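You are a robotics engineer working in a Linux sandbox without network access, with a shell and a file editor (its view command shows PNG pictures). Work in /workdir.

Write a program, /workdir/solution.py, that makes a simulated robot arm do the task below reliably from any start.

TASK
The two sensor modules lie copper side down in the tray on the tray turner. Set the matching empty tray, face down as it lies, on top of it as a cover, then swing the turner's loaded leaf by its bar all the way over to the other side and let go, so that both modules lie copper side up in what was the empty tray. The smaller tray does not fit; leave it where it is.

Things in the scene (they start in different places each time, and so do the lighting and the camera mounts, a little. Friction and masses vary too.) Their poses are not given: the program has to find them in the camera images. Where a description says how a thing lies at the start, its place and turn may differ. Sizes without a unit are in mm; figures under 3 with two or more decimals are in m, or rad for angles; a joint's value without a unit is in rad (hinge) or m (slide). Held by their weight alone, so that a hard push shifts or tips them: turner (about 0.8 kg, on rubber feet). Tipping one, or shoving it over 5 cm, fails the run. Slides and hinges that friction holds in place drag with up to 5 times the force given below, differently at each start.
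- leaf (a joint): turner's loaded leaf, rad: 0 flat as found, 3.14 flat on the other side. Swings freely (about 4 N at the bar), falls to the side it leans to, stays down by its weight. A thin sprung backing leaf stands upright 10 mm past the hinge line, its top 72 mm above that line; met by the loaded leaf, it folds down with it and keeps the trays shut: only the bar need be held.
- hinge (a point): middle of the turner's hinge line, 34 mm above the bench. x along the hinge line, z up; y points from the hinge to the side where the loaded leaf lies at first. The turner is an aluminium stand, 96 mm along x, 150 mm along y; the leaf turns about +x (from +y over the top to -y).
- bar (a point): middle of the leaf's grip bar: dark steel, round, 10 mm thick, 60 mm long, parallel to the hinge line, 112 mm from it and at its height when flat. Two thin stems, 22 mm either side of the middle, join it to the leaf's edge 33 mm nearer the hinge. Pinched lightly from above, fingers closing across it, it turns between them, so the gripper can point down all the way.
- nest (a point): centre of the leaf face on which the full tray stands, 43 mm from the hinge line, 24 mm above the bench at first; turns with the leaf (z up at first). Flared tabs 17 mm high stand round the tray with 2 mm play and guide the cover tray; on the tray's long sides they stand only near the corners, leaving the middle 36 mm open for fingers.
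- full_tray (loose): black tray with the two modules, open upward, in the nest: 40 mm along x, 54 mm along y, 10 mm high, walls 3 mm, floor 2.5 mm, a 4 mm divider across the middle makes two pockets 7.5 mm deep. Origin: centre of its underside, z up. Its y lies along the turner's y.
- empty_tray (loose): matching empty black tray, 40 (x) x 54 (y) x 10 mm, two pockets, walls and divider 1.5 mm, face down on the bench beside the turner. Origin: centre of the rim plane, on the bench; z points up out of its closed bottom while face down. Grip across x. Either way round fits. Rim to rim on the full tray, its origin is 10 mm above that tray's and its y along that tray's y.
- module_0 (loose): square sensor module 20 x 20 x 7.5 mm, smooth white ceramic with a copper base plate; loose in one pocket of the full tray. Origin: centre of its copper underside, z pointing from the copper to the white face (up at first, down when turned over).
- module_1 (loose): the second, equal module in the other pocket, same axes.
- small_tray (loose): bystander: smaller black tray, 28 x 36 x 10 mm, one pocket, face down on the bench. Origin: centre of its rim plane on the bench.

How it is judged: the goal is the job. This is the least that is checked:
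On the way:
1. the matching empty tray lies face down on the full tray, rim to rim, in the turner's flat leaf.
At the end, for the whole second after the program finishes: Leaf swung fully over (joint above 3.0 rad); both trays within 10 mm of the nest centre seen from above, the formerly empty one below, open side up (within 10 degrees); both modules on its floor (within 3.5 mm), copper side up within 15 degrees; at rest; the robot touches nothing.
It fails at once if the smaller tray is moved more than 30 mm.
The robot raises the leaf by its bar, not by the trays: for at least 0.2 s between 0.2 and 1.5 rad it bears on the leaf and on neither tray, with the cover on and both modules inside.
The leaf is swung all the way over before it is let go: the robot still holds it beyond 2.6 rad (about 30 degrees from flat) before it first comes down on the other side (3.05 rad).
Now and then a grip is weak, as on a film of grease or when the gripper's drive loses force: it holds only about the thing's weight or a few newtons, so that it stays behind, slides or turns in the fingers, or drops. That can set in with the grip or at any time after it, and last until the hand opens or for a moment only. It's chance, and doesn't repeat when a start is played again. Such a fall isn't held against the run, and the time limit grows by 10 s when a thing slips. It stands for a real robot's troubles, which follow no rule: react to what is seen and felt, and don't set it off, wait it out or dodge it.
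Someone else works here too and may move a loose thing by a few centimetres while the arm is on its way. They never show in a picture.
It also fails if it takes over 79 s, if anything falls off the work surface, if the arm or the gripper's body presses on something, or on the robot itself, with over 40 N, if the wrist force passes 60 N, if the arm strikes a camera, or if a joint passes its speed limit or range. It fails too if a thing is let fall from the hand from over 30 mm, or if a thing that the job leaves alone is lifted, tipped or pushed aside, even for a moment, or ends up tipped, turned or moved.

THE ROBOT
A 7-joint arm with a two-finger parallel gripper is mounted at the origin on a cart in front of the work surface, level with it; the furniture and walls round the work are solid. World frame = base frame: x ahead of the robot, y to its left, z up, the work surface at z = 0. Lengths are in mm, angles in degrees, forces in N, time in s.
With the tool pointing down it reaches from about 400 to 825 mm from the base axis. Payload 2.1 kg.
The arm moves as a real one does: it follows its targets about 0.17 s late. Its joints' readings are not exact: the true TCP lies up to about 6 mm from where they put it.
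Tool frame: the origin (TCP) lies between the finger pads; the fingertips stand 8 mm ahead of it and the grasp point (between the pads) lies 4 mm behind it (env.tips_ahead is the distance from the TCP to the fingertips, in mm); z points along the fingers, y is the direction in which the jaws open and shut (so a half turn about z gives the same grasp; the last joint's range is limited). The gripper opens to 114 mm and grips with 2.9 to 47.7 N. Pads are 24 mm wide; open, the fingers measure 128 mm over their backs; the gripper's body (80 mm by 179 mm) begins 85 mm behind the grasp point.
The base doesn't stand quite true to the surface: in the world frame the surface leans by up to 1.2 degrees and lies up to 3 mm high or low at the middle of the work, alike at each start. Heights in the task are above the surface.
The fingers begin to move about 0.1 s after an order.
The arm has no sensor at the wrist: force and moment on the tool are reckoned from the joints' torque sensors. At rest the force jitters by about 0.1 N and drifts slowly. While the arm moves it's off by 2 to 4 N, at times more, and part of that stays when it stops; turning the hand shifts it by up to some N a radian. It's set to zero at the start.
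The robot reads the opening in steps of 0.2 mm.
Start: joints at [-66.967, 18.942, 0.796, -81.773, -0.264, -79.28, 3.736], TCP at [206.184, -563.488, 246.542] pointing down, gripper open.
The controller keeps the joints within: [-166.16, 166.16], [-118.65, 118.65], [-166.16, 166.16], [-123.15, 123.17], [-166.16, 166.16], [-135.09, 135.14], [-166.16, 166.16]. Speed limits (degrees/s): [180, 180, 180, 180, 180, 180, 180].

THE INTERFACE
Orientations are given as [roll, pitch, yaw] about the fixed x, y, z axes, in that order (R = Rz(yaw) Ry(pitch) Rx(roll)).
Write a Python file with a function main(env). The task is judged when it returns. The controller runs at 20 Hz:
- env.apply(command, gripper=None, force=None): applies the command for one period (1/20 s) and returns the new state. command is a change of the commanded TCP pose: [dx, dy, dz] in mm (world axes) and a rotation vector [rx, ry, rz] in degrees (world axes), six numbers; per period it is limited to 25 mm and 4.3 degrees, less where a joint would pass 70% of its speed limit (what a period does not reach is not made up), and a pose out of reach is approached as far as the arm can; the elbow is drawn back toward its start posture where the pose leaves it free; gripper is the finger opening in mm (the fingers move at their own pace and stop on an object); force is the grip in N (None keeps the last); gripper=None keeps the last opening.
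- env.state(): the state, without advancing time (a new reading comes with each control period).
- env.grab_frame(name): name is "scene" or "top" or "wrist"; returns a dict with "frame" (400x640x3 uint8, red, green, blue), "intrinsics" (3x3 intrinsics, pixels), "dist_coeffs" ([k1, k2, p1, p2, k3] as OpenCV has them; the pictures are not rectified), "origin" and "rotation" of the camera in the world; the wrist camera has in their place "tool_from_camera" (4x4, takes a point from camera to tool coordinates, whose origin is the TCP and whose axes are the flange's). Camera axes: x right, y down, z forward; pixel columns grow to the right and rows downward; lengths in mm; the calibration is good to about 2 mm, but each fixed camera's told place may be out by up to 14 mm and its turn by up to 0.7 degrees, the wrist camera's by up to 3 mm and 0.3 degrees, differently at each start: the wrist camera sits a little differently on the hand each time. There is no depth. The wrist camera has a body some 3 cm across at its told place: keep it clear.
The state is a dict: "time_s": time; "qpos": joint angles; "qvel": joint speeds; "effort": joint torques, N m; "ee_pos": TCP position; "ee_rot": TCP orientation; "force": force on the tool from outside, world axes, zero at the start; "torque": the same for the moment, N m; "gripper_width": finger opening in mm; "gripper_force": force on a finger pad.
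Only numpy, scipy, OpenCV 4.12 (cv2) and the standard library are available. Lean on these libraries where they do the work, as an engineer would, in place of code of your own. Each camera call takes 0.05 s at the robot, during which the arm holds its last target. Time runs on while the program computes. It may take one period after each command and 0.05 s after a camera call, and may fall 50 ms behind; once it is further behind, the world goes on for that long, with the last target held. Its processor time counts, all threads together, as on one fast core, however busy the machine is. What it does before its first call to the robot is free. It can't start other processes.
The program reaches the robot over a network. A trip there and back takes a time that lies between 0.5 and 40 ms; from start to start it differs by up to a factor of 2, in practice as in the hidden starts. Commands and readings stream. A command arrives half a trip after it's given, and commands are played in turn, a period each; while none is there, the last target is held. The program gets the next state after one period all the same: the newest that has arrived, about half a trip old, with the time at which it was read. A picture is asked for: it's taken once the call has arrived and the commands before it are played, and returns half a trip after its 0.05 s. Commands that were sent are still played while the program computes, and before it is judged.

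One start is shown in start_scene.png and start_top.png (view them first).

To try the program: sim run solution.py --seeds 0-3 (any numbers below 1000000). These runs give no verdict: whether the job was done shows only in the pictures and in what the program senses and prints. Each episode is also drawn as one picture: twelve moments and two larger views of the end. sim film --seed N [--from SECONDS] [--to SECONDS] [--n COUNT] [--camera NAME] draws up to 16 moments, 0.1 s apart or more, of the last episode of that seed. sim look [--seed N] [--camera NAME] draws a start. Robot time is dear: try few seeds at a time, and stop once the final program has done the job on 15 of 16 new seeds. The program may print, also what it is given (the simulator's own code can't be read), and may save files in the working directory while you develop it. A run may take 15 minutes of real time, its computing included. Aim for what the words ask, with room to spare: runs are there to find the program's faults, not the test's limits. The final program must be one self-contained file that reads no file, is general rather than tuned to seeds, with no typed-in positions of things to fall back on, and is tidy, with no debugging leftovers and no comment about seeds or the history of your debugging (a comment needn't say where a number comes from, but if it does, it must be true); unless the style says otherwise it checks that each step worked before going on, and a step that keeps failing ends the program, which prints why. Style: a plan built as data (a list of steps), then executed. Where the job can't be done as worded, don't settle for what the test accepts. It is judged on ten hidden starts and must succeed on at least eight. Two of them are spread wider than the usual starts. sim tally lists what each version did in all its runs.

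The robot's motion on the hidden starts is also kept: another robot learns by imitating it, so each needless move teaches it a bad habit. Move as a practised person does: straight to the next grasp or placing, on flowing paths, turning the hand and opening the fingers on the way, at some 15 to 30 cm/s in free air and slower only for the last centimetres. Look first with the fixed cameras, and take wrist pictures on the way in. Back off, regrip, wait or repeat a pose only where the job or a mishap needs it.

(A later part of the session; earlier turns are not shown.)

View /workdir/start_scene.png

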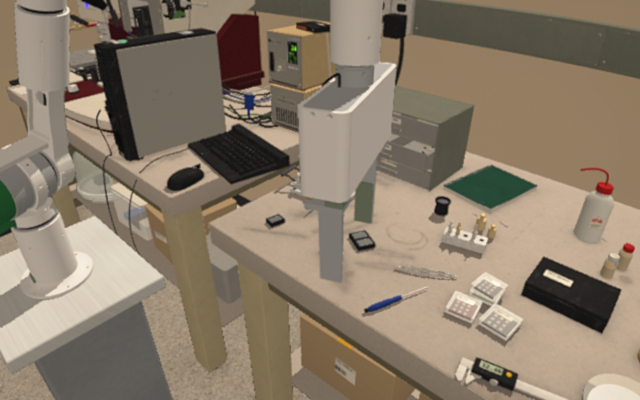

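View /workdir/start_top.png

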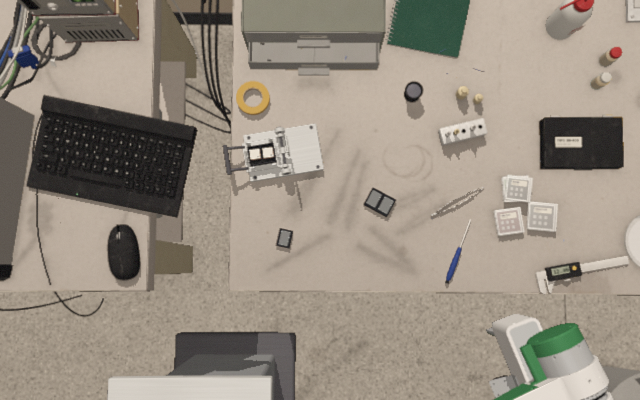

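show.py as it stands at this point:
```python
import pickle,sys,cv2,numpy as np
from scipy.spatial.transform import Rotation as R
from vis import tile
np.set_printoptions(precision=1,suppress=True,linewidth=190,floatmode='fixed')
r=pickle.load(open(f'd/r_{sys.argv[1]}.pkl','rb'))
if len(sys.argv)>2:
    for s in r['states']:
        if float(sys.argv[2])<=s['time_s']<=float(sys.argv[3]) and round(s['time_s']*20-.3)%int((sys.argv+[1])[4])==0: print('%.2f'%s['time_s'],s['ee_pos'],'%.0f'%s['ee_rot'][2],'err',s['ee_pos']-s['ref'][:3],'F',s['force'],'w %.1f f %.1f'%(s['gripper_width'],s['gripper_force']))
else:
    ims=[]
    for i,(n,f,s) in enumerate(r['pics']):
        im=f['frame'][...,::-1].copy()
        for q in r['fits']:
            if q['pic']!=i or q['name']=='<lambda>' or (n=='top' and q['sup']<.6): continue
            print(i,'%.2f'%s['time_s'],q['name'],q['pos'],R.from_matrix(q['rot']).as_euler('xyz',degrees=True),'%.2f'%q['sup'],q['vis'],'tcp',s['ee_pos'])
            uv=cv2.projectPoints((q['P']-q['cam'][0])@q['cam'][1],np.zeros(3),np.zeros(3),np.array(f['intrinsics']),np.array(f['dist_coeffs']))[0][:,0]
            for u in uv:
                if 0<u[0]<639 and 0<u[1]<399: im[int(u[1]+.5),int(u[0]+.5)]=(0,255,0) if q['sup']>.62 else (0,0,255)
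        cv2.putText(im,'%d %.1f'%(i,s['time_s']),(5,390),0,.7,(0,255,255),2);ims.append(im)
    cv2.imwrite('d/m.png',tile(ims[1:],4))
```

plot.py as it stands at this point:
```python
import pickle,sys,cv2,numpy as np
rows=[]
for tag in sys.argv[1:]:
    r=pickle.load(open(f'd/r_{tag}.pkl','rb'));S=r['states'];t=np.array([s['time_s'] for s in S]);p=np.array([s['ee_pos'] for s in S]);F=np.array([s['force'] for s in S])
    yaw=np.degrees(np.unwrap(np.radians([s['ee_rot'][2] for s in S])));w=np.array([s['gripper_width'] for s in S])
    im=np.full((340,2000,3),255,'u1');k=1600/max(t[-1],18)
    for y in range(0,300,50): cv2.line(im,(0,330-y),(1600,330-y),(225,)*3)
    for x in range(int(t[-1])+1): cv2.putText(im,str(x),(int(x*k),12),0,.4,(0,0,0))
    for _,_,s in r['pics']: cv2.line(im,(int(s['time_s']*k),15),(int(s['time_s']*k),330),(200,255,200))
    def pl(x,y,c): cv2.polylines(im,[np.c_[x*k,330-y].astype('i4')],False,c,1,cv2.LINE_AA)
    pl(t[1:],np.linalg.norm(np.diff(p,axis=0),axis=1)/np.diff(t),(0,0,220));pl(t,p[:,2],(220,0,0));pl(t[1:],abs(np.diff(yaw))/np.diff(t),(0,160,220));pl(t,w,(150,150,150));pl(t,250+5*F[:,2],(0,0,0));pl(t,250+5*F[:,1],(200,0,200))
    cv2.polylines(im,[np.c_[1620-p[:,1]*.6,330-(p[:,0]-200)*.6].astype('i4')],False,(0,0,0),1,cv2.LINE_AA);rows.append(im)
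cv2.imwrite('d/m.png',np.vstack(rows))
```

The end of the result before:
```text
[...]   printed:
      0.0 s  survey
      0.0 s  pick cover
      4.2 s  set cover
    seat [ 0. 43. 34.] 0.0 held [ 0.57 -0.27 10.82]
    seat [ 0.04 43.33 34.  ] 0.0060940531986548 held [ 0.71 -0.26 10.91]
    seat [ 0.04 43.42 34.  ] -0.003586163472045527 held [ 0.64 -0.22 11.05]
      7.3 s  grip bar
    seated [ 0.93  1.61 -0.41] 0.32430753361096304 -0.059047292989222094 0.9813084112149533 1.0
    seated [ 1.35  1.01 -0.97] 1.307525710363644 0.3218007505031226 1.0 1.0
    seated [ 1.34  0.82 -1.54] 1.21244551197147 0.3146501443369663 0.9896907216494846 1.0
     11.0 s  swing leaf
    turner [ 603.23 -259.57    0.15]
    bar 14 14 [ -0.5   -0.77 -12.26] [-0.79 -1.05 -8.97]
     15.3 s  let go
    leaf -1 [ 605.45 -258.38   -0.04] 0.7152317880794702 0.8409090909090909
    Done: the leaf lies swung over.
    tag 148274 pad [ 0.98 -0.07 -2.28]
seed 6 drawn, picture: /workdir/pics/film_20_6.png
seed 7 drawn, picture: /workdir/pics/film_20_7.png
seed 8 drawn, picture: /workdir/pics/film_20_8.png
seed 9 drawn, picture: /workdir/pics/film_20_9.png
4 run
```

```bash
cd /workdir; python3 show.py 148274 5.5 7.6 1; python3 show.py 148481 6 14 3; python3 show.py 148756 >/dev/null; python3 -c "
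import cv2;cv2.imwrite('d/a.png',cv2.imread('d/m.png')[:800])"; python3 show.py 148481 | head -50;  python3 -c "
import cv2,numpy as np;cv2.imwrite('d/a.png',np.vstack([cv2.imread('d/a.png'),cv2.imread('d/m.png')[:1200]]))"; python3 plot.py 148756 148481 148274 147927
```

View /workdir/d/a.png

View /workdir/d/m.png

```text
5.52 [ 491.8 -292.6   66.3] -58 err [ 3.1 -3.5  1.9] F [-0.5 -0.6 -0.9] w 39.8 f 12.0
5.57 [ 498.5 -280.8   66.2] -59 err [ 2.2 -2.7  1.7] F [ 0.2  2.6 -0.5] w 39.8 f 12.0
5.62 [ 503.7 -272.2   66.4] -61 err [-1.5 -4.4  2.0] F [-2.7  0.2 -0.2] w 39.8 f 12.0
5.67 [ 512.0 -264.1   66.6] -62 err [-3.2 -6.0  2.1] F [-0.0 -0.8 -2.0] w 39.8 f 12.0
5.72 [ 522.4 -255.0   66.8] -64 err [-3.8 -5.8  2.4] F [ 0.3 -1.2 -1.5] w 39.8 f 12.0
5.77 [ 533.7 -245.9   67.1] -65 err [-4.0 -4.5  2.6] F [-0.9 -0.1 -0.7] w 39.8 f 12.0
5.82 [ 544.7 -238.2   67.2] -66 err [-4.2 -3.3  2.5] F [-0.7 -0.3 -2.3] w 39.8 f 12.0
5.87 [ 554.8 -233.1   67.4] -67 err [-4.7 -3.6  2.5] F [-0.7  0.1 -1.7] w 39.8 f 12.0
5.92 [ 564.4 -228.8   67.5] -68 err [-4.6 -3.4  2.4] F [-1.1  0.4 -2.0] w 39.8 f 12.0
5.97 [ 573.6 -225.3   67.6] -69 err [-3.4 -3.2  2.2] F [-0.8  1.0 -1.9] w 39.8 f 12.0
6.02 [ 579.8 -222.3   67.7] -70 err [-3.5 -2.4  2.1] F [ 0.6  0.7 -0.7] w 39.8 f 12.0
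6.14 [ 589.4 -218.5   67.2] -70 err [-2.4 -1.1  1.1] F [-0.7 -0.2 -1.0] w 39.8 f 12.0
6.19 [ 591.0 -217.9   66.7] -71 err [-1.8 -0.7  0.5] F [-0.6 -0.1 -1.8] w 39.8 f 12.0
6.24 [ 591.9 -217.6   66.2] -71 err [-1.2 -0.5 -0.0] F [-0.3 -1.2 -2.1] w 39.8 f 12.0
6.29 [ 592.3 -217.4   65.6] -71 err [-0.8 -0.4 -0.5] F [-0.6 -1.1 -1.8] w 39.8 f 12.0
6.34 [ 592.5 -217.3   65.1] -71 err [-0.4 -0.2 -1.1] F [-0.9 -1.6 -2.0] w 39.8 f 12.0
6.39 [ 592.5 -217.1   64.6] -71 err [ 0.0 -0.1 -1.5] F [-0.8 -1.3 -1.9] w 39.8 f 12.0
6.44 [ 592.3 -216.9   64.2] -71 err [ 0.5 -0.0 -1.5] F [-0.5 -1.5 -1.6] w 39.8 f 12.0
6.49 [ 592.4 -216.8   63.8] -71 err [ 1.1  0.1 -1.2] F [ 0.5 -1.1 -1.3] w 39.8 f 12.0
6.54 [ 592.6 -216.8   63.1] -71 err [ 1.7  0.1 -0.7] F [-0.0 -0.7 -0.9] w 39.8 f 12.0
6.67 [ 593.6 -216.5   58.8] -71 err [ 2.9  0.3 -0.5] F [ 0.2 -0.2 -0.6] w 39.8 f 12.0
6.72 [ 593.4 -216.4   57.0] -71 err [ 2.7  0.5 -0.4] F [-0.5 -0.6 -1.6] w 39.8 f 12.0
6.77 [ 593.1 -216.2   55.1] -71 err [ 2.4  0.7 -0.4] F [-0.2 -0.7 -1.1] w 39.8 f 12.0
6.82 [ 592.8 -215.8   53.0] -71 err [ 2.0  1.0 -0.5] F [-0.7 -0.4 -0.3] w 39.8 f 12.0
6.87 [ 592.4 -215.6   51.0] -71 err [ 1.6  1.3 -0.7] F [-0.4 -1.2 -0.5] w 39.8 f 12.0
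6.92 [ 592.0 -215.4   49.2] -71 err [ 1.2  1.4 -0.7] F [ 0.2 -0.9 -0.5] w 39.8 f 12.0
6.97 [ 591.7 -215.5   47.7] -71 err [ 0.7  1.2 -0.7] F [-0.1 -0.9 -0.3] w 39.8 f 12.0
7.02 [ 591.6 -215.6   47.2] -71 err [ 0.5  1.1 -0.0] F [-0.6 -0.3  2.5] w 39.8 f 12.0
7.07 [ 591.5 -215.6   47.1] -71 err [0.4 1.1 0.7] F [-0.4  0.1  4.7] w 39.8 f 12.0
7.12 [ 591.5 -215.6   47.1] -71 err [ 0.4  1.1 -1.0] F [-0.2  0.2  5.9] w 39.8 f 12.0
7.17 [ 591.5 -215.6   47.1] -71 err [ 0.4  1.1 -1.1] F [-0.3  0.5  6.3] w 39.8 f 12.0
7.22 [ 591.6 -215.9   46.7] -71 err [ 0.5  0.8 -1.4] F [-0.9 -1.2 -0.2] w 40.8 f 0.0
7.27 [ 591.8 -216.6   45.7] -71 err [ 0.7  0.0 -2.4] F [-0.7  0.1 -1.8] w 45.3 f 0.0
7.32 [ 591.2 -216.9   45.8] -71 err [ 0.2 -0.2 -2.3] F [-0.4  0.3 -1.1] w 50.2 f 0.0
7.37 [ 590.8 -216.7   45.7] -71 err [-0.3 -0.1 -2.4] F [-0.3 -0.8 -1.0] w 52.0 f 0.0
7.42 [ 590.4 -216.7   45.8] -71 err [-0.7 -0.1 -2.3] F [ 0.0 -0.3 -0.8] w 52.6 f 0.0
7.47 [ 589.8 -216.7   45.8] -71 err [-1.3  0.0 -2.4] F [-0.1 -0.4 -1.2] w 52.8 f 0.0
7.52 [ 588.6 -216.3   46.0] -71 err [-2.5  0.4 -3.3] F [ 0.3 -0.3 -1.2] w 53.0 f 0.0
7.57 [ 587.1 -215.8   47.4] -71 err [-4.0  0.9 -4.7] F [ 0.4 -0.1 -1.5] w 53.0 f 0.0
6.00 [ 546.2 -187.9   11.3] -90 err [-0.4 -0.0 -1.3] F [-0.3  0.2  1.0] w 53.9 f 12.0
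6.15 [ 549.5 -187.8   11.3] -90 err [-0.4  0.1 -1.3] F [-0.6 -1.3  1.0] w 53.9 f 12.0
6.30 [ 550.9 -187.7   11.3] -90 err [ 0.0  0.1 -1.3] F [-1.5 -0.1  0.9] w 53.9 f 12.0
6.45 [ 551.2 -187.7   11.3] -90 err [ 0.3  0.1 -1.2] F [-1.5  0.1  0.0] w 53.9 f 12.0
6.60 [ 551.4 -187.9   11.5] -90 err [ 0.5 -0.0 -1.1] F [-1.2 -0.2  0.0] w 63.6 f 0.0
6.75 [ 551.2 -187.9   11.8] -90 err [ 0.3 -0.0 -0.8] F [-1.4 -0.7 -0.4] w 66.9 f 0.0
6.90 [ 549.9 -187.5   16.8] -90 err [-1.1  0.4 -2.9] F [-0.3  1.2 -2.1] w 66.9 f 0.0
7.05 [ 550.9 -187.9   34.7] -89 err [-0.0 -0.1 -4.2] F [-0.0  0.8 -2.4] w 66.9 f 0.0
7.20 [ 551.5 -188.3   54.0] -88 err [ 0.6 -0.4 -4.3] F [-0.3 -0.2 -1.1] w 66.9 f 0.0
7.35 [ 551.7 -187.9   63.9] -85 err [ 0.7 -0.0 -2.6] F [ 0.1 -0.1 -2.4] w 66.9 f 0.0
7.50 [ 552.1 -187.8   66.9] -79 err [1.1 0.0 0.2] F [ 0.3  0.5 -1.4] w 66.9 f 0.0
7.65 [ 554.0 -188.4   68.9] -71 err [ 3.0 -0.5  2.3] F [-0.6  0.4 -1.5] w 66.9 f 0.0
7.80 [ 553.7 -188.4   69.0] -61 err [ 2.6 -0.5  2.4] F [-0.9 -0.1  0.2] w 66.9 f 0.0
7.95 [ 552.8 -188.2   68.7] -51 err [ 1.7 -0.4  2.0] F [-1.4 -1.8 -1.2] w 66.9 f 0.0
8.10 [ 552.4 -188.2   68.3] -41 err [ 1.3 -0.3  1.7] F [-1.2 -1.8 -0.1] w 66.9 f 0.0
8.25 [ 552.1 -188.1   67.9] -31 err [ 1.0 -0.3  1.3] F [-0.7 -1.3 -0.5] w 66.9 f 0.0
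8.40 [ 551.9 -188.1   67.6] -20 err [ 0.8 -0.3  1.0] F [-0.5 -3.0 -0.5] w 66.9 f 0.0
8.55 [ 551.8 -188.1   67.4] -12 err [ 0.6 -0.3  0.8] F [-0.1 -1.5 -1.6] w 66.9 f 0.0
8.72 [ 551.7 -188.0   67.1] -4 err [ 0.5 -0.2  0.5] F [-0.3 -2.0 -0.4] w 66.9 f 0.0
8.88 [ 551.6 -188.0   67.0] -1 err [ 0.3 -0.1  0.4] F [-0.2 -2.5 -1.3] w 62.4 f 0.0
9.03 [ 550.4 -188.5   65.6] 0 err [ 0.1 -0.1  0.5] F [ 0.6 -2.6 -1.2] w 53.4 f 0.0
9.18 [ 548.6 -189.0   59.5] 0 err [-0.9 -0.2  0.9] F [-0.4 -2.1  0.7] w 53.0 f 0.0
9.46 [ 547.5 -188.5   38.2] 0 err [-2.1  0.4  0.3] F [-1.1 -2.4  0.6] w 53.0 f 0.0
9.61 [ 547.7 -188.4   26.2] 0 err [-1.9  0.5 -0.3] F [ 0.7 -2.5  0.3] w 53.0 f 0.0
9.76 [ 548.1 -188.5   16.6] 0 err [-1.6  0.5 -0.4] F [-0.8 -2.6  1.0] w 53.0 f 0.0
9.91 [ 548.6 -188.7   11.6] 0 err [-1.1  0.4 -1.1] F [-0.7 -3.0  0.6] w 53.0 f 0.0
10.06 [ 548.3 -188.6    9.6] 0 err [-1.4  0.5 -2.5] F [-0.7 -2.3  0.7] w 52.4 f 0.0
10.21 [ 547.7 -188.5    9.6] 0 err [-2.0  0.6 -2.5] F [-0.9 -1.7  0.0] w 40.0 f 12.0
10.36 [ 549.1 -188.9   10.5] 0 err [-0.6  0.2 -1.7] F [-1.3 -1.7 -1.1] w 40.0 f 12.0
10.51 [ 549.4 -189.0   11.8] 0 err [-0.3  0.1 -1.2] F [-1.7 -1.1 -1.7] w 40.0 f 9.6
10.66 [ 549.3 -189.0   21.4] 0 err [-0.4  0.1 -3.8] F [-0.1 -2.8 -1.4] w 40.0 f 9.6
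10.81 [ 550.1 -190.0   40.8] -0 err [ 0.7 -0.3 -4.1] F [-1.3 -3.0 -2.5] w 40.0 f 9.6
10.96 [ 549.5 -192.6   57.1] -2 err [ 1.3 -0.4 -4.2] F [-0.1 -0.8 -1.5] w 40.0 f 9.6
11.11 [ 546.6 -197.6   62.8] -7 err [ 1.0  0.2 -1.5] F [ 0.2 -0.5 -2.2] w 40.0 f 9.6
11.26 [ 542.3 -205.9   64.9] -14 err [0.9 0.8 0.6] F [ 0.1 -0.6 -1.5] w 40.0 f 9.6
11.41 [ 537.6 -216.8   67.2] -22 err [1.5 1.1 2.9] F [-1.0 -1.7 -0.3] w 40.0 f 9.6
11.56 [ 531.8 -228.8   67.4] -32 err [1.6 1.4 3.2] F [-0.1 -0.6 -0.5] w 40.0 f 9.5
11.71 [ 525.9 -241.0   66.9] -43 err [1.5 1.4 2.9] F [ 0.0 -0.6 -2.1] w 40.0 f 9.5
11.84 [ 520.5 -251.9   66.5] -52 err [1.2 1.4 2.5] F [-0.1 -0.7 -1.0] w 40.0 f 9.6
11.99 [ 516.0 -260.8   66.3] -59 err [2.5 4.7 2.3] F [ 0.7  0.8 -0.2] w 40.0 f 9.6
12.14 [ 509.7 -273.3   65.7] -70 err [1.5 3.5 1.8] F [-0.1  0.7 -1.3] w 40.0 f 9.5
12.29 [ 504.4 -284.0   65.2] -79 err [0.2 1.3 1.4] F [0.1 0.6 0.1] w 40.0 f 9.6
12.44 [ 501.7 -289.7   64.7] -84 err [-0.1  0.7  1.0] F [ 0.2  0.6 -1.1] w 40.0 f 9.6
12.62 [ 500.4 -292.0   63.7] -87 err [-0.2  0.8  0.1] F [ 0.1  0.4 -0.6] w 40.0 f 9.6
12.78 [ 499.6 -294.2   62.4] -88 err [-0.9 -1.1 -1.2] F [ 0.3  0.6 -1.9] w 40.0 f 9.6
12.93 [ 500.9 -294.1   60.7] -88 err [-0.9 -1.4 -2.2] F [-0.1  1.1 -1.4] w 40.0 f 9.6
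13.20 [ 505.9 -294.9   54.1] -88 err [ 2.9 -2.4 -0.2] F [-0.5  0.5 -0.6] w 40.0 f 9.6
13.35 [ 504.0 -293.6   48.2] -88 err [ 1.0 -1.1 -0.4] F [ 0.0 -0.2  0.0] w 40.0 f 9.6
13.50 [ 501.4 -291.9   43.5] -88 err [-1.6  0.7 -0.7] F [ 0.0 -0.3 -0.8] w 40.0 f 9.6
13.65 [ 501.3 -292.0   41.6] -88 err [-1.7  0.6 -1.1] F [-0.2  0.3  0.4] w 40.0 f 9.6
13.80 [ 502.2 -292.2   40.7] -88 err [-0.8  0.5 -2.0] F [-0.1  0.5 -0.6] w 49.6 f 0.0
13.95 [ 502.4 -292.3   40.4] -88 err [-0.6  0.4 -2.4] F [ 0.1  0.6 -0.8] w 52.8 f 0.0
0 0.07 turner_outline [ 514.5 -340.9  -11.7] [ 0.1 -0.0  3.3] 0.98 253 tcp [ 208.0 -561.2  244.5]
0 0.07 cover_outline [ 525.4 -193.3    4.8] [ -0.0  -0.0 -89.0] 1.00 142 tcp [ 208.0 -561.2  244.5]
1 2.25 turner_outline [ 506.4 -341.1    1.5] [ 0.1 -0.1  2.5] 0.97 165 tcp [ 382.2 -359.3  243.7]
1 2.25 cover_outline [ 525.9 -193.0    0.0] [  0.0   0.0 -89.0] 0.00 0 tcp [ 382.2 -359.3  243.7]
2 2.98 turner_outline [ 503.6 -337.8   -0.6] [ 0.6 -0.1  2.3] 0.98 230 tcp [ 501.4 -222.4  175.4]
2 2.98 cover_outline [ 525.9 -188.3   -0.1] [ -0.0  -0.1 -89.6] 0.37 142 tcp [ 501.4 -222.4  175.4]
2 2.98 cover_outline [ 535.4 -188.6    1.1] [ -0.1  -0.2 -89.7] 0.98 130 tcp [ 501.4 -222.4  175.4]
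2 2.98 cover_outline [ 508.8 -188.5    0.5] [  0.0  -0.1 -90.0] 0.40 142 tcp [ 501.4 -222.4  175.4]
3 3.67 turner_outline [ 503.3 -337.1   -0.4] [0.5 0.1 2.5] 0.92 156 tcp [ 535.7 -189.7   82.0]
3 3.67 cover_outline [ 535.3 -187.9    1.1] [ -0.1  -0.4 -89.6] 1.00 142 tcp [ 535.7 -189.7   82.0]
4 4.30 turner_outline [ 503.8 -337.1   -0.9] [0.4 0.4 2.5] 0.93 141 tcp [ 535.5 -187.7   49.7]
4 4.30 cover_outline [ 535.9 -187.8    0.8] [ -0.0  -0.5 -89.6] 1.00 142 tcp [ 535.5 -187.7   49.7]
5 8.68 turner_outline [ 500.1 -338.4   -1.0] [0.0 0.3 2.1] 0.88 162 tcp [ 551.7 -188.1   67.2]
5 8.68 cover_outline [ 549.5 -188.9    0.7] [  0.0  -0.4 -89.9] 0.99 142 tcp [ 551.7 -188.1   67.2]
6 9.31 turner_outline [ 501.1 -339.3   -1.7] [-0.1  0.3  2.6] 0.83 150 tcp [ 547.9 -188.8   49.3]
6 9.31 cover_outline [ 549.7 -189.1    0.4] [  0.1  -0.4 -89.7] 0.99 142 tcp [ 547.9 -188.8   49.3]
7 11.79 cover_outline [ 526.2 -244.6   57.3] [   0.6   -0.5 -134.7] 0.97 114 tcp [ 522.5 -247.9   66.7]
7 11.79 turner_outline [ 502.1 -337.9   -1.9] [-0.0  0.4  2.3] 0.90 188 tcp [ 522.5 -247.9   66.7]
7 11.79 full_tray_outline [ 500.9 -294.9   32.0] [-0.0  0.4  2.4] 0.98 53 tcp [ 522.5 -247.9   66.7]
8 12.57 cover_outline [ 501.3 -293.0   54.9] [   0.3   -0.6 -176.0] 0.96 114 tcp [ 500.7 -291.8   64.2]
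8 12.57 turner_outline [ 504.8 -336.8   -1.5] [0.5 0.4 2.5] 0.95 176 tcp [ 500.7 -291.8   64.2]
8 12.57 full_tray_outline [ 503.2 -294.4   32.9] [0.5 0.4 2.6] 0.34 17 tcp [ 500.7 -291.8   64.2]
9 13.10 cover_outline [ 503.2 -296.1   49.1] [   0.2   -0.6 -177.8] 0.92 114 tcp [ 504.3 -294.4   57.5]
9 13.10 turner_outline [ 504.7 -336.8   -1.4] [0.9 0.4 2.4] 0.92 119 tcp [ 504.3 -294.4   57.5]
9 13.10 full_tray_outline [ 503.2 -294.5   33.2] [0.9 0.4 2.4] 0.06 3 tcp [ 504.3 -294.4   57.5]
10 14.88 bare_turner_outline [ 503.8 -337.1   -1.4] [0.9 0.3 2.5] 0.95 165 tcp [ 504.6 -275.1   69.4]
10 14.88 stacked_cover_outline [ 500.8 -293.8   32.8] [ 0.7 -0.5  2.3] 1.00 104 tcp [ 504.6 -275.1   69.4]
11 15.92 bare_turner_outline [ 501.5 -338.8   -1.1] [0.6 0.1 2.2] 0.96 140 tcp [ 499.3 -228.2   67.8]
11 15.92 stacked_cover_outline [ 498.9 -295.6   32.7] [ 0.8 -1.0  2.3] 1.00 101 tcp [ 499.3 -228.2   67.8]
12 16.50 bare_turner_outline [ 501.7 -339.0   -1.2] [ 0.4 -0.0  2.4] 0.98 139 tcp [ 496.7 -226.2   55.0]
12 16.50 stacked_cover_outline [ 499.0 -295.7   32.5] [ 0.7 -0.8  2.4] 1.00 100 tcp [ 496.7 -226.2   55.0]
13 20.78 held_bar_outline [ 505.8 -441.4   76.7] [ 0.4 -0.0  2.4] 0.28 14 tcp [ 504.3 -443.9   61.9]
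14 23.12 outline [ 503.9 -339.3   -1.2] [ 0.7 -0.4  1.3] 0.74 152 tcp [ 505.3 -452.0   78.1]
14 23.12 outline [ 513.4 -339.4   -1.2] [ 0.2 -0.2  1.4] 0.35 155 tcp [ 505.3 -452.0   78.1]
```

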